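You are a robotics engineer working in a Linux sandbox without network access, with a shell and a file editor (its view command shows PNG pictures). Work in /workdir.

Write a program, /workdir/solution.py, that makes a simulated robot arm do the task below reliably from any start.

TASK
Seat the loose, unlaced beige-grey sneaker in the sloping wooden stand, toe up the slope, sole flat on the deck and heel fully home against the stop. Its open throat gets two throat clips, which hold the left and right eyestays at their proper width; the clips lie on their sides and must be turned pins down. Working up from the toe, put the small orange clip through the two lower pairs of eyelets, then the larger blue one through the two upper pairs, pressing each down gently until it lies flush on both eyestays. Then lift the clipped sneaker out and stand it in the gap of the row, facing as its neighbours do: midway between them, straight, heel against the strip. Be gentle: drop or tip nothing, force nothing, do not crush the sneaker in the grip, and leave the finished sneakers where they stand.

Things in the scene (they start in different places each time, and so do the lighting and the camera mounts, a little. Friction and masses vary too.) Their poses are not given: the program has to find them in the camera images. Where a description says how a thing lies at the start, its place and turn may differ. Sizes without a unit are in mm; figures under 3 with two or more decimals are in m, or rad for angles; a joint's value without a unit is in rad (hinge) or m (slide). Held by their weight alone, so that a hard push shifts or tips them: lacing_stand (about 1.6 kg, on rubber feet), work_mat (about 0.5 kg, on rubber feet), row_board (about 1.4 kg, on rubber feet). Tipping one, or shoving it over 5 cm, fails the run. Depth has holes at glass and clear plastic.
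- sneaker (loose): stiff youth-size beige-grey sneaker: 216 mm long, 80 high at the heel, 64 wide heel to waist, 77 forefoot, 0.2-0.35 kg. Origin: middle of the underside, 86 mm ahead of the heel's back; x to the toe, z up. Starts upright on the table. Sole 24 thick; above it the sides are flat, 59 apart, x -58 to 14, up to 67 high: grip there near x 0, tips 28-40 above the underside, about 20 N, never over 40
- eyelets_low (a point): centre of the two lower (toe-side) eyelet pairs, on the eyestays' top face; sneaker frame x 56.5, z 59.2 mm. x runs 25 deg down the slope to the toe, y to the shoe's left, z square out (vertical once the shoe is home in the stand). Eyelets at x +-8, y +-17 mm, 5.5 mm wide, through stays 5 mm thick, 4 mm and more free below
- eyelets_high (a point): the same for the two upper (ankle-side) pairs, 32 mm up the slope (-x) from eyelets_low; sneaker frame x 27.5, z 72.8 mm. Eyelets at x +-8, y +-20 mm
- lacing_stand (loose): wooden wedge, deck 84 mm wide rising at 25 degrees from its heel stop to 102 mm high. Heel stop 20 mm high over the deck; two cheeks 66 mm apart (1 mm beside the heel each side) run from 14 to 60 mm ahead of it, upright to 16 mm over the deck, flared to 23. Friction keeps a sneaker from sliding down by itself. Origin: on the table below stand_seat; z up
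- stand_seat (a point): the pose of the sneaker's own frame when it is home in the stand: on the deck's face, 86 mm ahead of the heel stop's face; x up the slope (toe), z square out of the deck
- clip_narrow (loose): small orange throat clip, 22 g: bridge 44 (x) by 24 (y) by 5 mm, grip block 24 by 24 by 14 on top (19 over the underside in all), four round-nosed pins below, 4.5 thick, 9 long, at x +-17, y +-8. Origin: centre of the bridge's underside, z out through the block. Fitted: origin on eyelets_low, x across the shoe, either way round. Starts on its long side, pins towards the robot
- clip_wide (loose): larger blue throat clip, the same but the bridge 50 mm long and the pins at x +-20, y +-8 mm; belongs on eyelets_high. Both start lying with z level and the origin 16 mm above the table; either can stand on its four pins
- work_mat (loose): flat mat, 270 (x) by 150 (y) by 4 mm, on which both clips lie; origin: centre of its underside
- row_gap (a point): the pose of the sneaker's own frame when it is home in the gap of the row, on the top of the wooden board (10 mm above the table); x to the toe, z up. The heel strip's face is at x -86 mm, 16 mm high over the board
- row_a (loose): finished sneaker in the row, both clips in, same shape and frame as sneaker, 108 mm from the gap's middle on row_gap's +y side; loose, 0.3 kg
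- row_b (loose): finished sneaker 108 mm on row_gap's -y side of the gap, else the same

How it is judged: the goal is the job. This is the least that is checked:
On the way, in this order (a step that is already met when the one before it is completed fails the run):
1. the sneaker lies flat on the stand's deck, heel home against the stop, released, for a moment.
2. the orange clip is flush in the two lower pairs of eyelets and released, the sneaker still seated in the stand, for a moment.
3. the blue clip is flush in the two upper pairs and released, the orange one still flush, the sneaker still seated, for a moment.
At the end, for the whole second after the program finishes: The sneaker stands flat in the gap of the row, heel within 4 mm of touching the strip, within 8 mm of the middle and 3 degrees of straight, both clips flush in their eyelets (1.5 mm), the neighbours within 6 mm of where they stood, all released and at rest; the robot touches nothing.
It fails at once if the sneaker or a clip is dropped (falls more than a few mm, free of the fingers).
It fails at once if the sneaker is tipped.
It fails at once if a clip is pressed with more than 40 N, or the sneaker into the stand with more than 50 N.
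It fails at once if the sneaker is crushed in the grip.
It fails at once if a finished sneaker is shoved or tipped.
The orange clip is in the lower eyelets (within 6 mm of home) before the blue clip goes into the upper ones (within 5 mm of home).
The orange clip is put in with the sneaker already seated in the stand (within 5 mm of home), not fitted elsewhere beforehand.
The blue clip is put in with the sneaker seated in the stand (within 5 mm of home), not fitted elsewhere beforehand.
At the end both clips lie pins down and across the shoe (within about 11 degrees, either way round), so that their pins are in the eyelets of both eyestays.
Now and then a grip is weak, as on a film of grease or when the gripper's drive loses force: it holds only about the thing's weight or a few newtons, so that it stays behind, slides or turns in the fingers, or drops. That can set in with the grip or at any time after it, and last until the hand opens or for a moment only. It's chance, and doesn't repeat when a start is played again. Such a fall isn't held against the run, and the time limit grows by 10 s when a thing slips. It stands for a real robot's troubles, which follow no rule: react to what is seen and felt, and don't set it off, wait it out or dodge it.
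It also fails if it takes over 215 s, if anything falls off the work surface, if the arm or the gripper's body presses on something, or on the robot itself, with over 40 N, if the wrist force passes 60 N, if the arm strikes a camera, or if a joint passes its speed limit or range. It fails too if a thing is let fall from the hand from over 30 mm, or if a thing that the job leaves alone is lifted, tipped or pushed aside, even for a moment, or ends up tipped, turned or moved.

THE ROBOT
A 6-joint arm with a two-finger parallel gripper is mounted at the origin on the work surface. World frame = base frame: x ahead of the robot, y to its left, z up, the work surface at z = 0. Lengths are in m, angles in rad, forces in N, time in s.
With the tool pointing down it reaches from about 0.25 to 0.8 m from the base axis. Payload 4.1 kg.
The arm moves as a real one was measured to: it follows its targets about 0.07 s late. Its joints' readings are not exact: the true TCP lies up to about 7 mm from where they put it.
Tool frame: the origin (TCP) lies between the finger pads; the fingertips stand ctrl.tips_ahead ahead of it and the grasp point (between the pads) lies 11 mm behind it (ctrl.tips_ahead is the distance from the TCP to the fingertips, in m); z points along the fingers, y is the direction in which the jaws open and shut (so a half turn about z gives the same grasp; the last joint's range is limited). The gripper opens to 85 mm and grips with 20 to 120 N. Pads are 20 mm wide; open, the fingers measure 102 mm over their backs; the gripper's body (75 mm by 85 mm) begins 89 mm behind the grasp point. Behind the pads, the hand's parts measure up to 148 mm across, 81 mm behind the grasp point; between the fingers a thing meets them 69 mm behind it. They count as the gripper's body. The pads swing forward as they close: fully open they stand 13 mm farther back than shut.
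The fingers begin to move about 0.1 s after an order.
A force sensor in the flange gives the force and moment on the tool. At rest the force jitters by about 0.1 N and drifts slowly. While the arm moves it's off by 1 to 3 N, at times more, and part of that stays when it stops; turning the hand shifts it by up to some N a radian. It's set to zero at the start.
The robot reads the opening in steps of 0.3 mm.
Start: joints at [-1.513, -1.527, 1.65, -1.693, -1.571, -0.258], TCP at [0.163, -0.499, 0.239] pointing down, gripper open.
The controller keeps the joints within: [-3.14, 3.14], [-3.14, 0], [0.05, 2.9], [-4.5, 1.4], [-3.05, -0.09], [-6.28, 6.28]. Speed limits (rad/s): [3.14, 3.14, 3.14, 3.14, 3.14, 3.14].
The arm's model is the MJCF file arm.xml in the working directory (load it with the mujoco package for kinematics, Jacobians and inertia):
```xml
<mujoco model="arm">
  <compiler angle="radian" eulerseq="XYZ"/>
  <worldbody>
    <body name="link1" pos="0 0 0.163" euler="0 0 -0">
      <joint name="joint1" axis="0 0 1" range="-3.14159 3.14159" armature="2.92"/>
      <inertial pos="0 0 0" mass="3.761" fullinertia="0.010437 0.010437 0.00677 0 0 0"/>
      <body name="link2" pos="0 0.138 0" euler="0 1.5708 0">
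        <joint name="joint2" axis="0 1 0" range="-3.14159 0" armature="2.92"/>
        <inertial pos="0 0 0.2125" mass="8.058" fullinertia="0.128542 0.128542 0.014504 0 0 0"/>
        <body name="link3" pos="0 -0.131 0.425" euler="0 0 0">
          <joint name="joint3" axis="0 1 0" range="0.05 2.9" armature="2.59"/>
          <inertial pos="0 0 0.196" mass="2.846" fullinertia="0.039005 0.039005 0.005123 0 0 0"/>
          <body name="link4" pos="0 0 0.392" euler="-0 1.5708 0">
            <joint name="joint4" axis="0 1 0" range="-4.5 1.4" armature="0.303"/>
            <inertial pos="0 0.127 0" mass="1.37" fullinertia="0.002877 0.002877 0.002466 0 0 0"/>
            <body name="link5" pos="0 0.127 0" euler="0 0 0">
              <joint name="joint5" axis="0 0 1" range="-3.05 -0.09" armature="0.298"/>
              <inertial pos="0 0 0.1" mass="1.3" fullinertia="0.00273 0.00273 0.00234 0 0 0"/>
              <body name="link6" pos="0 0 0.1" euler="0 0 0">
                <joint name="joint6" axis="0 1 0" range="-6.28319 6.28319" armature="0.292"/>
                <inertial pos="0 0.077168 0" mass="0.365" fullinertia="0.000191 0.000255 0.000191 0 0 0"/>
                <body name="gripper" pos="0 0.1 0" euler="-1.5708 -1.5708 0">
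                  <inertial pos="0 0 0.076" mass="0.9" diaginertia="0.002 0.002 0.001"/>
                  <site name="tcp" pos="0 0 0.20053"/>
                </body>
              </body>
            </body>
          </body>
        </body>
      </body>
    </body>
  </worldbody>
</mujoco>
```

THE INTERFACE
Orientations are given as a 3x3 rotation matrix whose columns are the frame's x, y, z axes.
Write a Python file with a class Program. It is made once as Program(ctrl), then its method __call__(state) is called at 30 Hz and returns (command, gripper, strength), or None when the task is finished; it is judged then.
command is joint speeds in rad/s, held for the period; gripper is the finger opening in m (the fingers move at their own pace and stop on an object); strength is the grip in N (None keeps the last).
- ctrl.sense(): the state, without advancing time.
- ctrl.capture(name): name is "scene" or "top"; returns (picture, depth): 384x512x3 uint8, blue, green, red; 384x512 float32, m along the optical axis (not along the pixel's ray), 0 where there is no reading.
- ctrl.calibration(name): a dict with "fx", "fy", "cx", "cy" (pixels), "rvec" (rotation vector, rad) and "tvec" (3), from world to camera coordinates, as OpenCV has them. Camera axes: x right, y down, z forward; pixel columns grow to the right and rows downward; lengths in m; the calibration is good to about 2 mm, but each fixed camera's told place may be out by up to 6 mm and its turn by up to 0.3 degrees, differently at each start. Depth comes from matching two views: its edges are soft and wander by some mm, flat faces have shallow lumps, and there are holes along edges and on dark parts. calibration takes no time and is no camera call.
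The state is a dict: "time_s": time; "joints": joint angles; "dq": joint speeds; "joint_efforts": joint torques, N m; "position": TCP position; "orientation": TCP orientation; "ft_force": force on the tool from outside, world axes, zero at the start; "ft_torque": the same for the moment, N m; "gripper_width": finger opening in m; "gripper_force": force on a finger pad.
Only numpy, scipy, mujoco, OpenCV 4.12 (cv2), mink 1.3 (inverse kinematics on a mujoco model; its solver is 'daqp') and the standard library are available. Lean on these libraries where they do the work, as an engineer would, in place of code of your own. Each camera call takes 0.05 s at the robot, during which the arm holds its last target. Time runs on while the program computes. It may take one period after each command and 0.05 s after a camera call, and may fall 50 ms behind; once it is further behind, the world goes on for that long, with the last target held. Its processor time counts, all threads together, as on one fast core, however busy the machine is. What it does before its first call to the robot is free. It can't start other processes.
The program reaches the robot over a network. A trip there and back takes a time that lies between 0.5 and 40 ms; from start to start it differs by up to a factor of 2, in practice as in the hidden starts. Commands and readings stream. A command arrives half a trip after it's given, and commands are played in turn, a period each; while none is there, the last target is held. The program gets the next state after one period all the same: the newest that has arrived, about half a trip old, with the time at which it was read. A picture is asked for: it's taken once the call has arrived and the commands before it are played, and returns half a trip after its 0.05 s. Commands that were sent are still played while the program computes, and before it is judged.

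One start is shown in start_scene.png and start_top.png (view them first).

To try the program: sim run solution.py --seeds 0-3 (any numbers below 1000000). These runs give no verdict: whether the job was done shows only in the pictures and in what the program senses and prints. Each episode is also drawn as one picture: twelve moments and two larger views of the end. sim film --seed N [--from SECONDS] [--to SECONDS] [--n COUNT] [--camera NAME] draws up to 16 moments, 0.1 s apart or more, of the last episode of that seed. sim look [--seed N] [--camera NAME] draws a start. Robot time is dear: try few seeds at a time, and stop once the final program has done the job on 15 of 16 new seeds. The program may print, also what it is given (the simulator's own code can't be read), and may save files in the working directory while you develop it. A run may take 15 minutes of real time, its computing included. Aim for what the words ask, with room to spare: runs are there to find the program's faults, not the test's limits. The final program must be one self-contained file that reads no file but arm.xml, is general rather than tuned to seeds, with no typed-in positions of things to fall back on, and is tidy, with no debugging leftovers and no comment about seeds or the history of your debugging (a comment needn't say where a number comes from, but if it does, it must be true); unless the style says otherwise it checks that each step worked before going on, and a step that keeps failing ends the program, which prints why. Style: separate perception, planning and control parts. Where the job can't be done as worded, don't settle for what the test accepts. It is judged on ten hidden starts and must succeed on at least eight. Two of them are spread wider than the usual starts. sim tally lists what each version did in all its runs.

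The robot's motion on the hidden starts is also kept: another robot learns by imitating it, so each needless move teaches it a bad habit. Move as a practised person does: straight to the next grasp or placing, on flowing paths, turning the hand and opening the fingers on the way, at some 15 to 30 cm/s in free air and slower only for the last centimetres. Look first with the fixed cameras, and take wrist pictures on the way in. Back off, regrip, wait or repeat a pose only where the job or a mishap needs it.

View /workdir/start_scene.png

View /workdir/start_top.png

```bash
cd /workdir; ls -la; cat arm.xml | head -5; sim --help; nproc; python -c "import matplotlib; print(matplotlib.__version__)"
```

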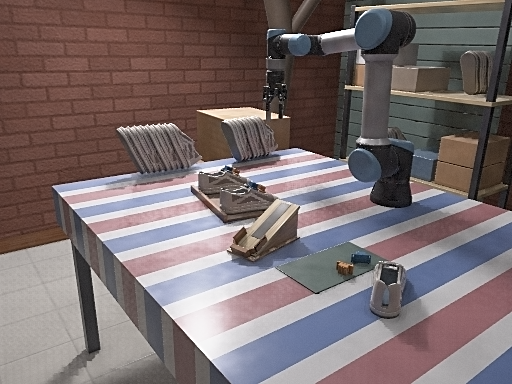

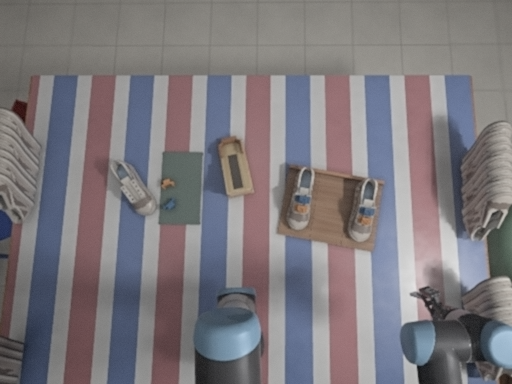

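```text
total 572
drwxr-xr-x  3 agent agent   4096 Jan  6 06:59 .
drwxr-xr-x 23 root  root    4096 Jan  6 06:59 ..
-rw-r--r--  1 agent agent   1909 Jan  1  1970 arm.xml
drwxr-xr-x  2 agent agent   4096 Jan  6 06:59 pics
-rw-r--r--  1 agent agent 321188 Jan  1  1970 start_scene.png
-rw-r--r--  1 agent agent 244151 Jan  1  1970 start_top.png
<mujoco model="arm">
  <compiler angle="radian" eulerseq="XYZ"/>
  <worldbody>
    <body name="link1" pos="0 0 0.163" euler="0 0 -0">
      <joint name="joint1" axis="0 0 1" range="-3.14159 3.14159" armature="2.92"/>
usage: sim [-h] {run,look,film,tally} ...

positional arguments:
  {run,look,film,tally}

options:
  -h, --help            show this help message and exit
4
Traceback (most recent call last):
  File "<string>", line 1, in <module>
    import matplotlib; print(matplotlib.__version__)
    ^^^^^^^^^^^^^^^^^
ModuleNotFoundError: No module named 'matplotlib'
```

```bash
cd /workdir; for c in run look film tally; do sim $c --help; done; ls pics; which python sim; python -V; pip list 2>/dev/null
```

```text
usage: sim run [-h] [--seeds SEEDS] [--film] program

positional arguments:
  program

options:
  -h, --help     show this help message and exit
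  --seeds SEEDS
  --film
usage: sim look [-h] [--seed SEED] [--camera CAMERA]

options:
  -h, --help       show this help message and exit
  --seed SEED
  --camera CAMERA
usage: sim film [-h] [--seed SEED] [--from START] [--to STOP] [--n N]
                [--camera CAMERA]

options:
  -h, --help       show this help message and exit
  --seed SEED
  --from START
  --to STOP
  --n N
  --camera CAMERA
usage: sim tally [-h] [program]

positional arguments:
  program

options:
  -h, --help  show this help message and exit
/bin/python
/bin/sim
Python 3.13.15
```

```bash
mkdir -p /workdir/dev /workdir/data; cd /workdir; cat > dev/cap.py <<'E'
import numpy as np, pickle, os, time
class Program:
    def __init__(s, ctrl):
        s.c=ctrl
    def __call__(s, st):
        c=s.c
        d={'state':st,'tips':c.tips_ahead}
        for n in('scene','top'):
            d[n]=[c.capture(n) for _ in range(4)]
            d[n+'_cal']=c.calibration(n)
        k=len([f for f in os.listdir('/workdir/data') if f.startswith('cap')])
        pickle.dump(d,open(f'/workdir/data/cap{k}.pkl','wb'))
        print(k,d['scene_cal'],d['top_cal'],st,c.tips_ahead,[a for a in dir(c) if a[0]!='_'])
        return None
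E
time sim run dev/cap.py --seeds 0-1; ls data pics
```

```text
seed 0: ran (1.71 s)
  peaks (forces smoothed over 0.04 s; joint_speed as a share of its limit): {'wrist_N': 0.02, 'joint_speed': 0.0}
  printed:
    0 {'fx': 433.2434446382178, 'fy': 433.2434446382178, 'cx': 266.4286407681874, 'cy': 196.51905754889603, 'rvec': array([ 0.77083212,  2.17824756, -1.49442128]), 'tvec': array([ 0.43600388, -0.03296927,  1.62508609])} {'fx': 342.5117609361188, 'fy': 342.5117609361188, 'cx': 257.0342581922847, 'cy': 190.99808033957453, 'rvec': array([ 2.1524116 , -2.12888103,  0.16531272]), 'tvec': array([-0.07363929,  0.51760831,  1.14792682])} {'time_s': 0.0, 'joints': array([-1.513104, -1.527108,  1.649616, -1.6932  , -1.5708  , -0.25812 ]), 'dq': array([ 5.70509131e-04, -5.45731128e-04, -1.60516157e-03, -7.15311668e-05,
           -1.77764905e-03,  1.99164200e-05]), 'joint_efforts': array([ 2.60271723e-02, -2.50557224e+01, -2.29203444e+01, -2.53944914e+00,
           -7.52509710e-03,  1.26515075e-02]), 'position': array([ 0.1630439 , -0.49902143,  0.23915494]), 'orientation': array([[ 3.10588726e-01, -9.50544393e-01, -9.68261107e-06],
           [-9.50544388e-01, -3.10588725e-01,  1.03941424e-04],
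           [-1.01808247e-04, -2.30792828e-05, -9.99999995e-01]]), 'ft_force': array([0., 0., 0.]), 'ft_torque': array([-3.90393563e-05, -5.49296216e-04,  3.32274994e-04]), 'gripper_force': 0.0, 'gripper_width': 0.08544} 0.008 ['PlanningError', 'calibration', 'capture', 'sense', 'tips_ahead']
seed 1: ran (1.71 s)
  peaks (forces smoothed over 0.04 s; joint_speed as a share of its limit): {'wrist_N': 0.02, 'joint_speed': 0.0}
  printed:
    1 {'fx': 433.2434446382178, 'fy': 433.2434446382178, 'cx': 266.4286407681874, 'cy': 196.51905754889603, 'rvec': array([ 0.77465975,  2.21054005, -1.51771449]), 'tvec': array([ 0.4655388 , -0.05780472,  1.61531105])} {'fx': 342.5117609361188, 'fy': 342.5117609361188, 'cx': 257.0342581922847, 'cy': 190.99808033957453, 'rvec': array([ 2.16728219, -2.13225311,  0.19891302]), 'tvec': array([-0.08527354,  0.5190562 ,  1.12599225])} {'time_s': 0.0, 'joints': array([-1.513104, -1.527096,  1.649604, -1.693212, -1.5708  , -0.258096]), 'dq': array([-0.00039936,  0.00013796, -0.0013983 ,  0.00045381,  0.0009212 ,
            0.00124367]), 'joint_efforts': array([  0.03290235, -25.0972966 , -22.90465285,  -2.53474082,
             0.02750929,   0.02949382]), 'position': array([ 0.1630444 , -0.49903011,  0.23915592]), 'orientation': array([[ 3.10565913e-01, -9.50551847e-01, -8.99068713e-06],
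           [-9.50551843e-01, -3.10565912e-01,  9.19613887e-05],
           [-9.02062688e-05, -2.00139584e-05, -9.99999996e-01]]), 'ft_force': array([0., 0., 0.]), 'ft_torque': array([0.00636666, 0.00424419, 0.00239903]), 'gripper_force': 0.0, 'gripper_width': 0.08544} 0.008 ['PlanningError', 'calibration', 'capture', 'sense', 'tips_ahead']
2 run
data:
cap0.pkl
cap1.pkl

pics:

real	0m4.090s
user	0m0.012s
sys	0m0.012s
```

```bash
cd /workdir; sim run dev/cap.py --seeds 2-11 | grep -c ran; cat > dev/v.py <<'E'
import pickle,cv2,numpy as np
def load(k): return pickle.load(open(f'/workdir/data/cap{k}.pkl','rb'))
def cloud(dep,cal):
    R=cv2.Rodrigues(cal['rvec'])[0]; v,u=np.mgrid[:384,:512]
    P=np.stack([(u-cal['cx'])/cal['fx']*dep,(v-cal['cy'])/cal['fy']*dep,dep],-1)
    return (P-cal['tvec'])@R
E
cat > dev/a.py <<'E'
from v import *
ims=[];ims2=[]
for k in range(12):
    d=load(k); ims.append(d['top'][0][0][60:300,60:440]); ims2.append(d['scene'][0][0][130:370,130:510])
    for n in('scene','top'):
        c=d[n+'_cal'];R=cv2.Rodrigues(c['rvec'])[0]; print(n,(-R.T@c['tvec']).round(3),end=' ')
    print()
cv2.imwrite('/tmp/a.png',np.vstack([np.hstack(ims[i:i+4]) for i in(0,4,8)]))
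cv2.imwrite('/tmp/b.png',np.vstack([np.hstack(ims2[i:i+4]) for i in(0,4,8)]))
E
cd dev; python a.py; ls ../pics
```

View /tmp/a.png

View /tmp/b.png

```text
10
scene [1.309 0.905 0.546] top [ 0.335 -0.07   1.214] 
scene [1.294 0.926 0.547] top [ 0.335 -0.049  1.196] 
scene [1.322 0.922 0.536] top [ 0.351 -0.078  1.22 ] 
scene [1.299 0.931 0.541] top [ 0.361 -0.081  1.23 ] 
scene [1.282 0.931 0.541] top [ 0.333 -0.078  1.197] 
scene [1.322 0.926 0.543] top [ 0.339 -0.07   1.227] 
scene [1.309 0.944 0.54 ] top [ 0.335 -0.055  1.23 ] 
scene [1.312 0.933 0.551] top [ 0.33  -0.065  1.194] 
scene [1.285 0.911 0.521] top [ 0.32  -0.07   1.204] 
scene [1.281 0.925 0.55 ] top [ 0.349 -0.075  1.213] 
scene [1.291 0.92  0.554] top [ 0.346 -0.068  1.23 ] 
scene [1.32  0.918 0.524] top [ 0.331 -0.077  1.217]
```

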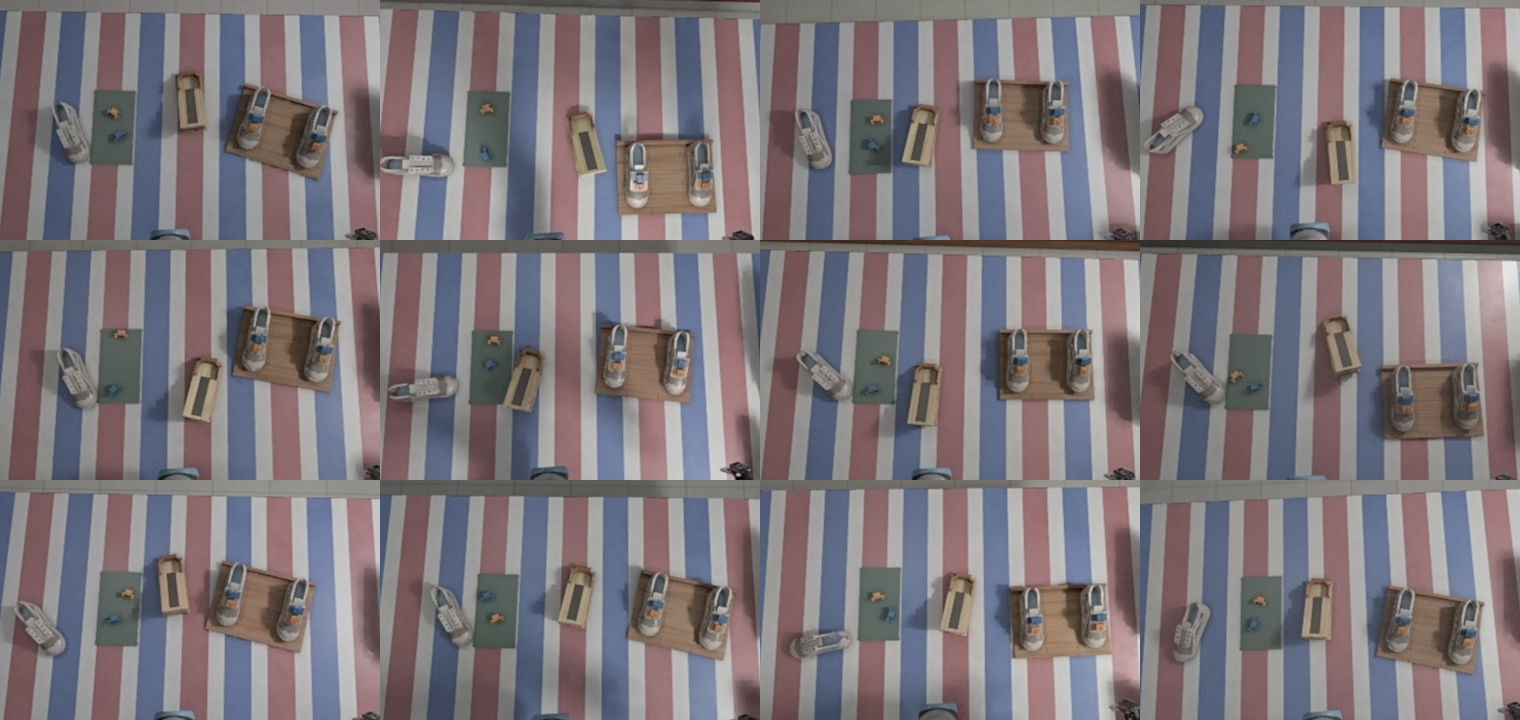

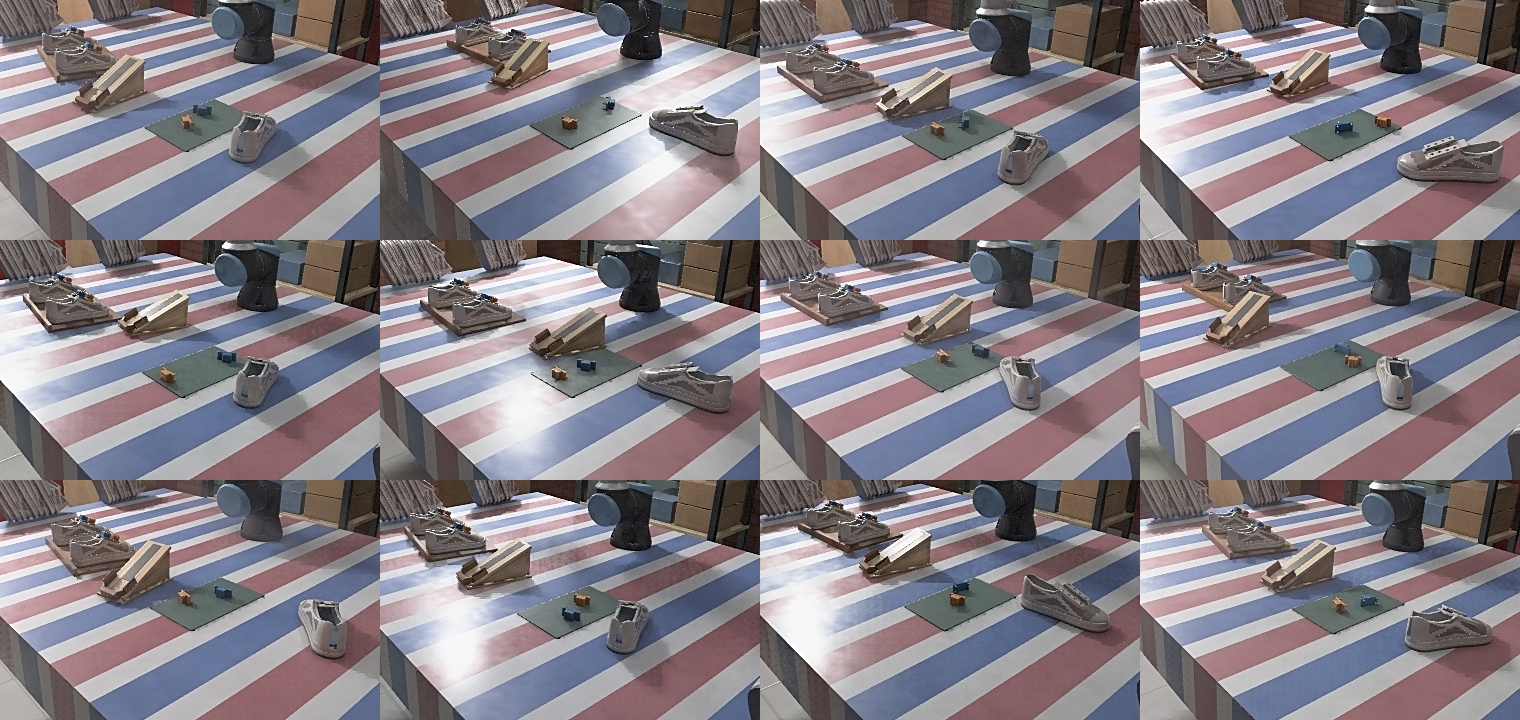

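```bash
cd /workdir/dev; cat > a.py <<'E'
from v import *
d=load(0)
def z(im,f): return cv2.resize(im,None,fx=f,fy=f,interpolation=cv2.INTER_CUBIC)
def zn(im,f): return cv2.resize(im,None,fx=f,fy=f,interpolation=cv2.INTER_NEAREST)
for n,sl,f in(('top',np.s_[120:250,100:410],5),('scene',np.s_[150:310,150:430],5)):
    im=np.mean([x[0] for x in d[n]],0).astype(np.uint8)
    dep=d[n][0][1]; P=cloud(dep,d[n+'_cal'])
    h=cv2.applyColorMap(np.clip((P[...,2]+.01)/.12*255,0,255).astype(np.uint8),cv2.COLORMAP_TURBO); h[dep==0]=0
    cv2.imwrite(f'/tmp/{n}.png',np.vstack([z(im[sl],f),zn(h[sl],f)]))
    D=np.array([x[1] for x in d[n]]);ok=(D>0).all(0)
    print(n,'temporal',np.median(D.std(0,ddof=1)[sl][ok[sl]]),np.array([x[0] for x in d[n]]).astype(float).std(0,ddof=1)[sl].mean())
    m=ok&(abs(P[...,2])<.015)&(P[...,0]>.2)&(P[...,0]<.8)&(abs(P[...,1])<.6)
    A=np.c_[P[m][:,:2],np.ones(m.sum())];c=np.linalg.lstsq(A,P[m][:,2],rcond=None)[0];print(c,(A@c-P[m][:,2]).std())
E
python a.py
```

View /tmp/top.png

View /tmp/scene.png

```text
top temporal 0.0023390553 1.4162408016681103
[-0.00088215 -0.0007548   0.00800458] 0.0029469695620830986
scene temporal 0.0031987932 1.6579925987655106
[-0.00177395  0.00320352  0.00467914] 0.0024709664856207196
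```

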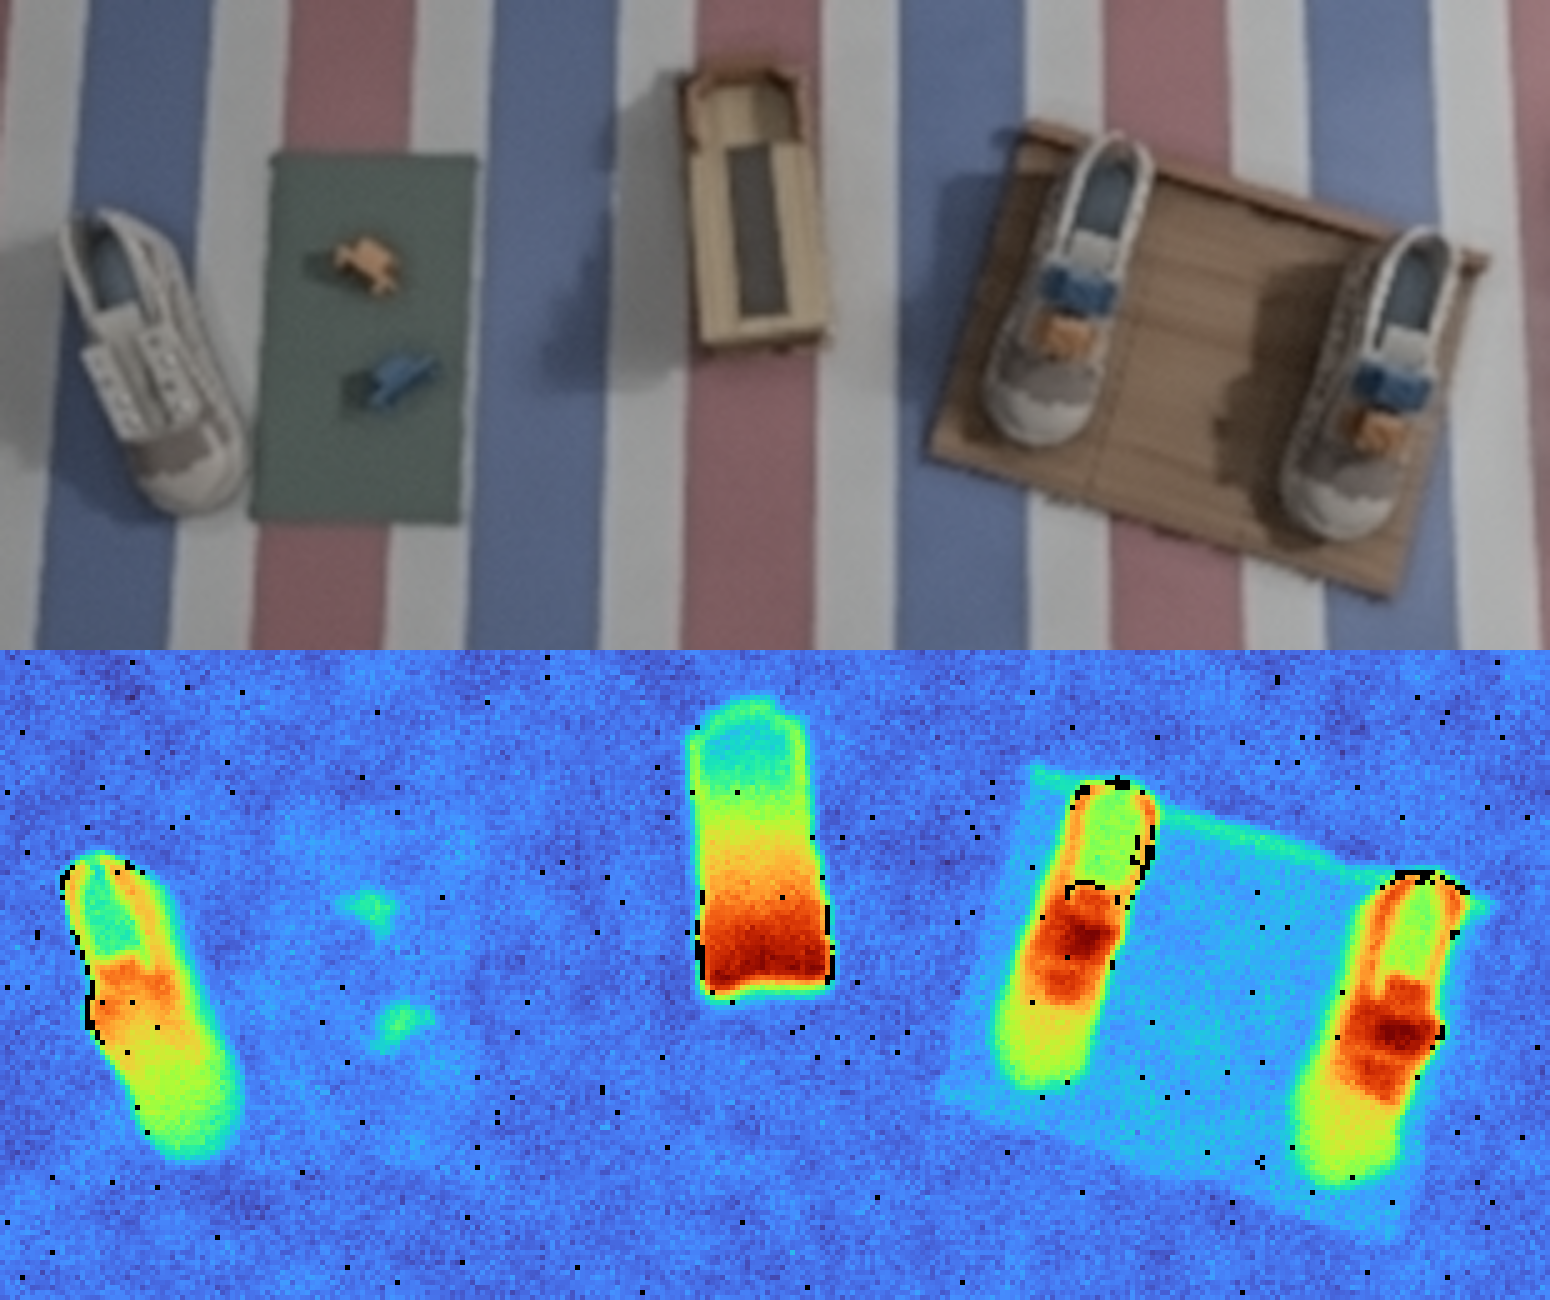

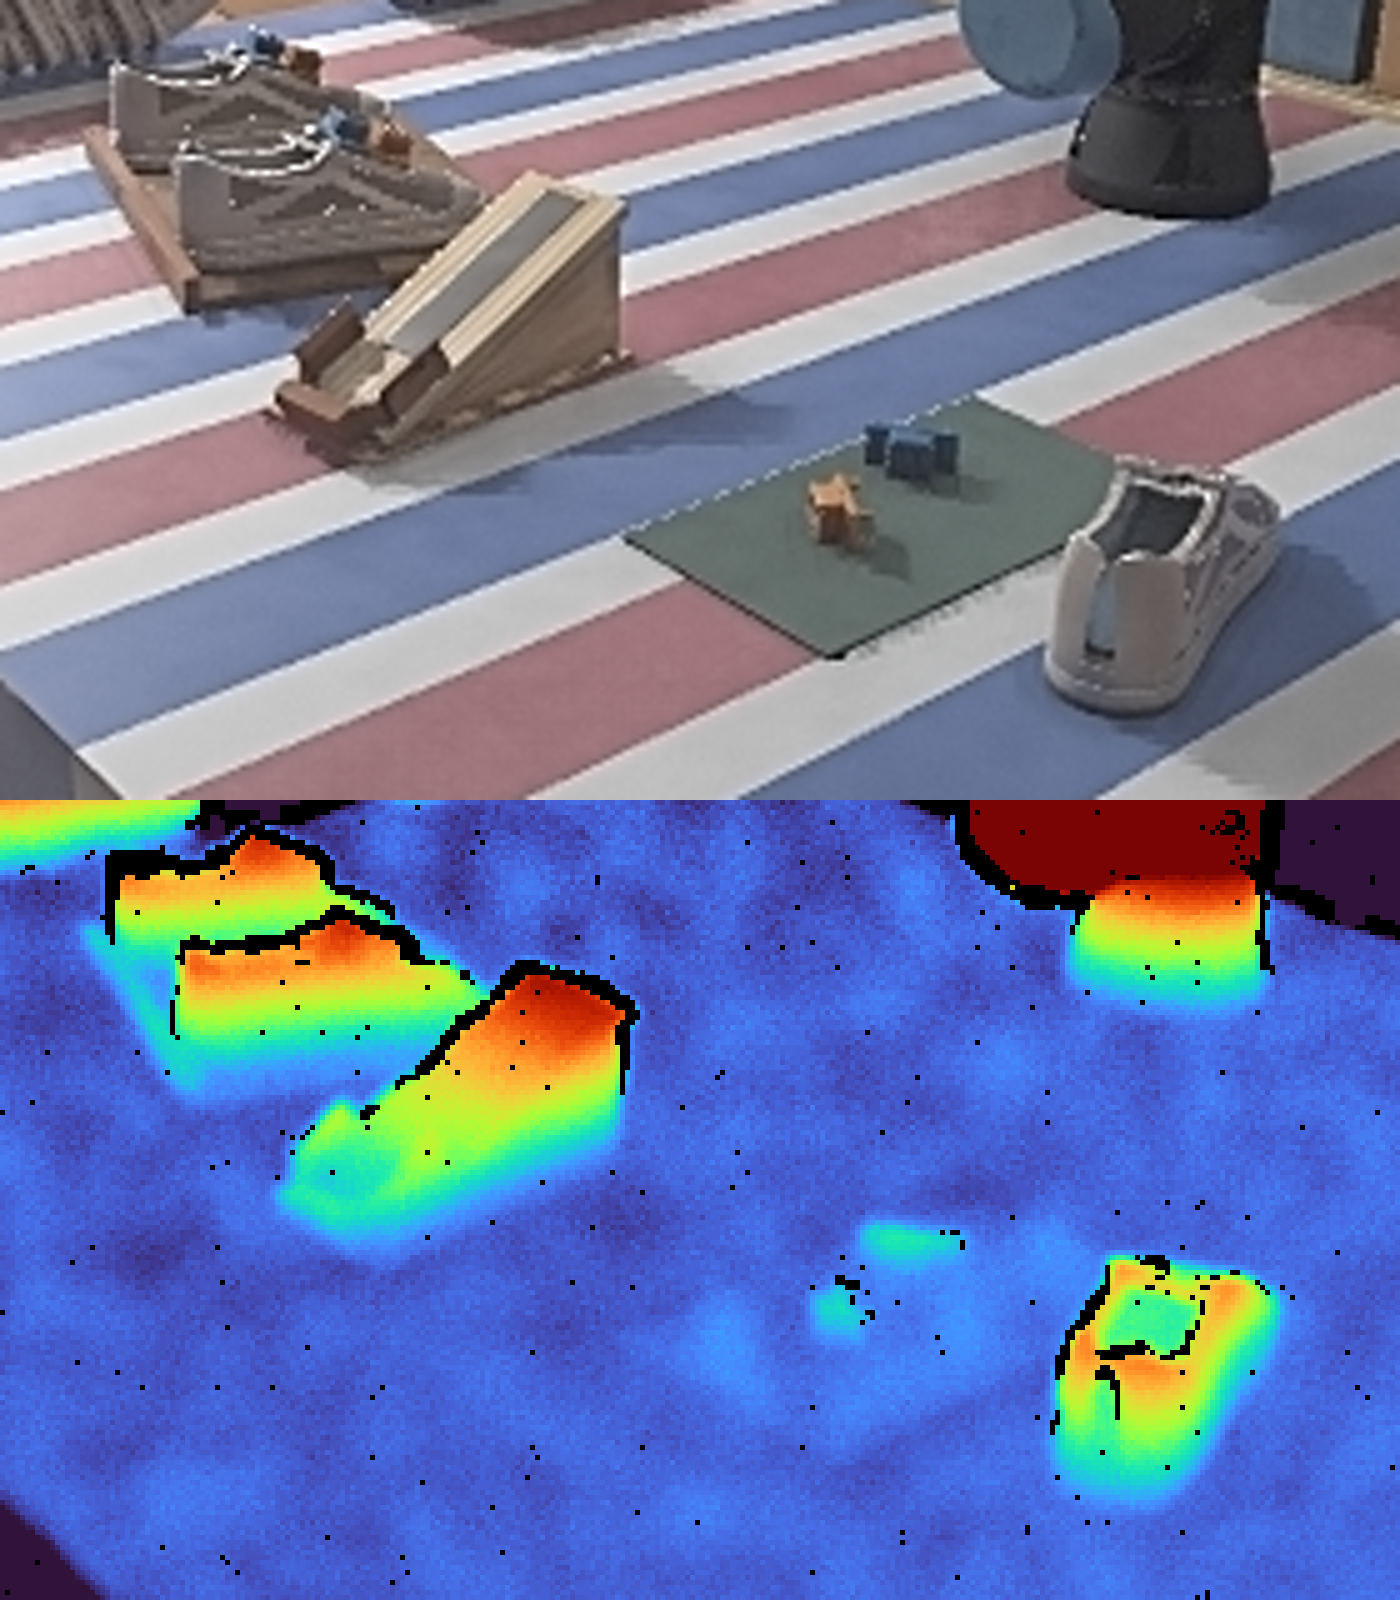

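```bash
cd /workdir; sim look --seed 0 --camera foo; sim look --seed 0; cat > dev/base.py <<'E'
import numpy as np, mujoco, pickle, os, cv2
from scipy.spatial.transform import Rotation as Rot
DT=1/30
class Kin:
    def __init__(s):
        s.m=mujoco.MjModel.from_xml_path('/workdir/arm.xml'); s.d=mujoco.MjData(s.m)
    def fk(s,q):
        s.d.qpos[:]=q; mujoco.mj_kinematics(s.m,s.d)
        return s.d.site_xpos[0].copy(), s.d.site_xmat[0].reshape(3,3).copy()
    def ik(s,p,R,q,n=8):
        q=q.copy();J=np.zeros((6,6))
        for i in range(n):
            p0,R0=s.fk(q); e=np.r_[p-p0,Rot.from_matrix(R@R0.T).as_rotvec()]
            if abs(e).max()<1e-6:break
            mujoco.mj_comPos(s.m,s.d); mujoco.mj_jacSite(s.m,s.d,J[:3],J[3:],0)
            dq=J.T@np.linalg.solve(J@J.T+1e-5*np.eye(6),e); q+=dq*min(1,.3/abs(dq).max())
        return q
def tool(yaw,lean,spin=0):
    # leans toward heading yaw
    return (Rot.from_euler('z',yaw)*Rot.from_euler('y',lean)*Rot.from_euler('y',np.pi)*Rot.from_euler('z',spin)).as_matrix()
class Base:
    def __init__(s,c):
        s.c=c;s.k=Kin();s.g=None;s.w=.085;s.f=20;s.log=[];s.shots=[]
    def __call__(s,st):
        s.st=st
        if s.g is None: s.q=st['joints'].copy(); s.g=s.run()
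        try: q=next(s.g)
        except StopIteration:
            k=len([f for f in os.listdir('/workdir/data') if f.startswith(s.name)])
            pickle.dump((s.log,s.shots,{n:s.c.calibration(n) for n in('scene','top')}),open(f'/workdir/data/{s.name}{k}.pkl','wb'));return None
        if q is None:q=s.q
        v=(q-s.q)/DT;s.q=q.copy();s.log.append(dict(st,qc=q.copy(),wc=s.w))
        return v,s.w,s.f
    def mj(s,p,R,T=None):
        q0=s.q.copy();q1=s.k.ik(np.array(p),R,q0,60)
        T=T or max(.6,abs(q1-q0).max()/.9);n=int(T/DT)
        for i in range(1,n+1):
            u=i/n;yield q0+(q1-q0)*(10*u**3-15*u**4+6*u**5)
    def wait(s,t):
        for i in range(int(t/DT)):yield None
    def shot(s):
        s.shots.append(dict(st=s.c.sense(),scene=s.c.capture('scene'),top=s.c.capture('top')))
E
cat > dev/p1.py <<'E'
class Program(Base):
    name='hand'
    def run(s):
        s.shot()
        yield from s.mj([.45,-.1,.25],tool(0,0))
        for p,R,w in[([.55,.45,.13],tool(0,0),.085),([.55,.3,.06],tool(0,.78),.06),([.55,.3,.06],tool(.5,.78),.06),([.55,.3,.06],tool(-.5,.78),.06),([.55,.3,.15],tool(0,.78),.024),([.52,0.1,.2],tool(0,.78),.024),([.52,-.05,.2],tool(0,.44),.059),([.55,-.3,.2],tool(0,0),.059)]:
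            s.w=w
            yield from s.mj(p,R); yield from s.wait(.4); s.shot()
E
cat dev/base.py dev/p1.py > dev/t.py; sim run dev/t.py --seeds 0; ls pics
```

```text
picture: /workdir/pics/look_2.png
seed 0: ran (14.29 s, 0.05 s of it while the program computed)
  peaks (forces smoothed over 0.04 s; joint_speed as a share of its limit): {'wrist_N': 4.88, 'joint_speed': 0.54}
seed 0 drawn, picture: /workdir/pics/film_13_0.png
1 run
film_13_0.png
look_2.png
refused: cameras: scene, top
```

View /workdir/pics/film_13_0.png

```bash
cd /workdir/dev; cat > a.py <<'E'
from v import *
from base import *
log,shots,cal=pickle.load(open('../data/hand0.pkl','rb'))
def proj(p,c): return cv2.projectPoints(np.array(p,float).reshape(-1,3),c['rvec'],c['tvec'],np.array([[c['fx'],0,c['cx']],[0,c['fy'],c['cy']],[0,0,1]]),None)[0][:,0]
for n in('scene','top'):
    T=[]
    for s in shots[1:]:
        st=s['st'];u=proj(st['position']-.04*st['orientation'][:,2],cal[n])[0].astype(int)
        im=cv2.resize(s[n][0][u[1]-38:u[1]+38,u[0]-38:u[0]+38],None,fx=5,fy=5,interpolation=cv2.INTER_CUBIC)
        for sg in(-1,0,1):
            p=(proj(st['position']+sg*st['gripper_width']/2*st['orientation'][:,1],cal[n])[0]-(u-38)+.5)*5-.5
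            cv2.circle(im,tuple(p.astype(int)),2,(0,0,255),-1)
        T.append(im)
    cv2.imwrite(f'/tmp/{n}.png',np.vstack([np.hstack(T[:4]),np.hstack(T[4:])]))
cv2.imwrite('/tmp/a.png',np.vstack([cv2.imread('/tmp/scene.png'),cv2.imread('/tmp/top.png')]))
np.set_printoptions(precision=4,suppress=True,linewidth=200)
for l in log[::8]: print(round(l['time_s'],3),(l['qc']-l['joints'])*1000,l['ft_force'].round(2),l['gripper_width'])
E
python a.py
```

View /tmp/a.png

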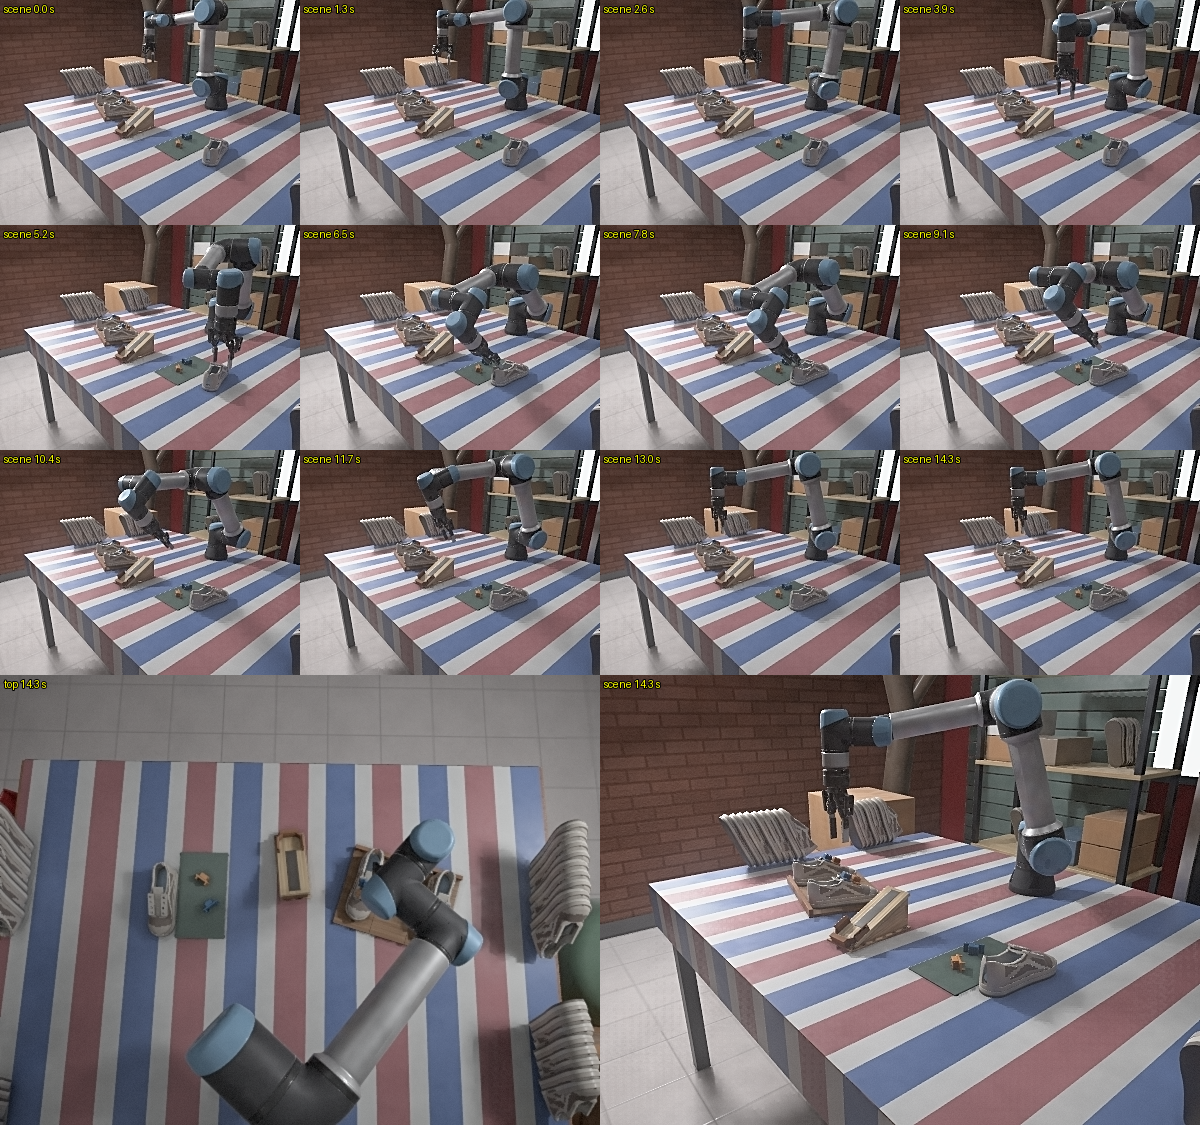

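```text
0.0 [ 0.0111 -0.0018  0.0014  0.0004  0.      0.0321] [0. 0. 0.] 0.08544
0.367 [ 4.5169 -0.7333  0.5739  0.1586  0.012  12.786 ] [-0.76 -0.12  0.13] 0.08512
0.633 [15.8359 -2.596   2.0073  0.5599  0.036  45.1238] [-0.77  0.21 -0.56] 0.08512
0.9 [29.4872 -4.7947  3.7171  0.9685  0.0361 84.3929] [-0.48 -0.9  -0.59] 0.08512
1.167 [ 41.8792  -6.7901   5.2899   1.4507   0.0241 120.2849] [ 1.25 -0.99 -0.77] 0.08512
1.433 [ 50.4895  -8.1625   6.3796   1.7414   0.0122 145.3741] [ 2.44 -2.69 -0.56] 0.08512
1.7 [ 53.7813  -8.6787   6.7965   1.8592  -0.0118 155.1407] [ 2.88 -2.64 -0.35] 0.08512
1.967 [ 51.1671  -8.2522   6.4759   1.7721  -0.0357 147.9337] [ 4.88 -4.53 -0.57] 0.08512
2.233 [ 43.105   -6.9265   5.4704   1.4847  -0.0476 124.9341] [ 3.48 -4.13  0.1 ] 0.08512
2.5 [31.0506 -4.9544  3.9311  1.0523 -0.0356 90.2738] [ 3.18 -5.86 -0.91] 0.08512
2.767 [17.4213 -2.7577  2.244   0.5955 -0.0475 50.9265] [ 4.15 -5.04 -1.2 ] 0.08512
3.033 [ 5.6078 -0.8746  0.7346  0.1829 -0.0355 16.7666] [ 3.67 -7.04 -0.06] 0.08512
3.3 [ 0.3155  0.1605 -0.0877 -0.0422 -0.0235  0.6719] [ 3.2  -7.17 -0.23] 0.08512
3.567 [ 77.7483  50.5065 -37.668  -12.3275   0.3005  76.5086] [  0.86 -11.05   0.11] 0.08512
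3.833 [156.8783 101.3623 -75.6956 -24.6263   0.3125 155.0626] [  5.67 -10.39   1.71] 0.08512
4.1 [106.3921  68.4065 -51.805  -16.9638  -0.1915 106.8444] [ 5.3  -5.35 -0.53] 0.08512
4.367 [ 5.1463  3.5666 -3.5614 -1.3272 -0.3715  7.6266] [ 1.32 -4.22 -1.7 ] 0.08512
4.633 [-0.1217 -0.0694  0.0266  0.0048  0.0125 -0.0174] [ 3.15 -6.81 -0.09] 0.08512
5.0 [ -6.0838   9.0277 -10.8427  18.0785   3.0774  -7.276 ] [ 2.48 -6.71  0.27] 0.08512
5.267 [-46.6734  68.6251 -81.612  136.5259  23.33   -54.8485] [ 3.27 -6.94  0.24] 0.060160000000000005
5.533 [-42.1241  62.2666 -75.4927 127.1917  21.5269 -51.0571] [ 3.37 -8.71 -1.72] 0.060160000000000005
5.8 [-1.9682  3.6911 -5.7221 10.1276  1.7806 -4.1182] [ 2.15 -6.5  -2.92] 0.060160000000000005
6.067 [ 0.0478 -0.0769  0.0499  0.0476  0.0046 -0.0142] [ 1.78 -6.22 -2.96] 0.059840000000000004
6.433 [  8.9425   5.0185  -9.7063   4.9218 -17.9189 -18.3263] [ 1.6  -6.92 -3.24] 0.059840000000000004
6.7 [ 34.5563  19.3347 -37.1155  19.2183 -68.9182 -70.2477] [ 4.27 -5.56 -2.36] 0.060160000000000005
6.967 [-0.4581  0.1305 -0.6092  0.5942 -1.8885 -1.7744] [ 1.73 -4.45 -3.42] 0.060160000000000005
7.233 [-0.1941 -0.1335 -0.0452  0.1262 -0.4245 -0.0584] [ 1.4  -3.65 -4.22] 0.060160000000000005
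7.608 [-40.9963 -39.0699  75.4168 -49.3542  80.0401  87.0017] [ 2.01 -3.05 -3.3 ] 0.059840000000000004
7.875 [-51.273  -50.5262  97.6862 -64.6509 105.0955 113.898 ] [ 1.46 -7.33 -2.22] 0.059840000000000004
8.142 [ 0.6651  0.3968 -0.0664 -0.5887  0.2842  0.5626] [-1.29 -6.14 -2.81] 0.059840000000000004
8.408 [-0.1509  0.0608 -0.0064 -0.1927 -0.3038  0.0226] [-0.88 -6.47 -2.04] 0.060160000000000005
8.775 [  29.9456   36.2007 -126.8597  107.4415  -59.3948  -68.2738] [ 2.24 -7.26 -5.54] 0.041600000000000005
9.042 [ 13.9195  18.1898 -61.1994  53.8338 -29.6767 -34.0891] [ 1.06 -6.28 -0.68] 0.024
9.308 [-0.2042 -0.0786  0.1086  0.0625 -0.0434 -0.0742] [ 1.67 -6.95 -2.84] 0.024
9.675 [-2.9221 -3.1628  4.1534 -0.8472 -2.0536 -2.1384] [ 1.61 -6.78 -2.87] 0.024
9.942 [-73.128  -77.6097  99.975  -20.3587 -49.9864 -50.6934] [ 2.   -3.09 -4.9 ] 0.024
10.208 [-7.6902 -9.1107 13.3108 -3.0203 -6.5369 -7.1067] [-0.66 -9.5  -2.56] 0.024
10.475 [ 0.1338  0.1173  0.0028 -0.0083 -0.0089 -0.0147] [ 1.85 -6.64 -2.84] 0.024
10.842 [-16.6853 -20.4078  25.8926 -30.1889  -6.1006 -15.5393] [ 1.73 -4.93 -3.46] 0.024
11.108 [ -63.6326  -78.3826   99.7184 -115.5761  -23.0395  -59.5623] [ 2.88 -8.57 -3.31] 0.05888
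11.375 [-0.0907 -0.3374  1.7639 -2.8014 -0.3284 -1.5088] [ 1.67 -7.84 -1.68] 0.05888
11.642 [ 0.0413  0.0346  0.0119 -0.0054  0.0076 -0.0328] [ 2.21 -6.37 -1.7 ] 0.05888
12.008 [-69.0855 -11.522   20.8087 -75.8729  18.3216 -71.3233] [ 2.09 -2.37 -3.  ] 0.05888
12.275 [-88.0366 -15.4384  27.2081 -98.6648  24.6542 -93.3243] [ 2.9  -7.63 -0.95] 0.05888
12.542 [ 1.1532  0.015   0.0559 -0.3772  0.2046 -0.4586] [ 3.63 -6.4  -0.07] 0.05888
12.808 [ 0.0252 -0.021   0.0199  0.0068  0.0006 -0.0266] [ 3.82 -5.92 -0.13] 0.05888
```

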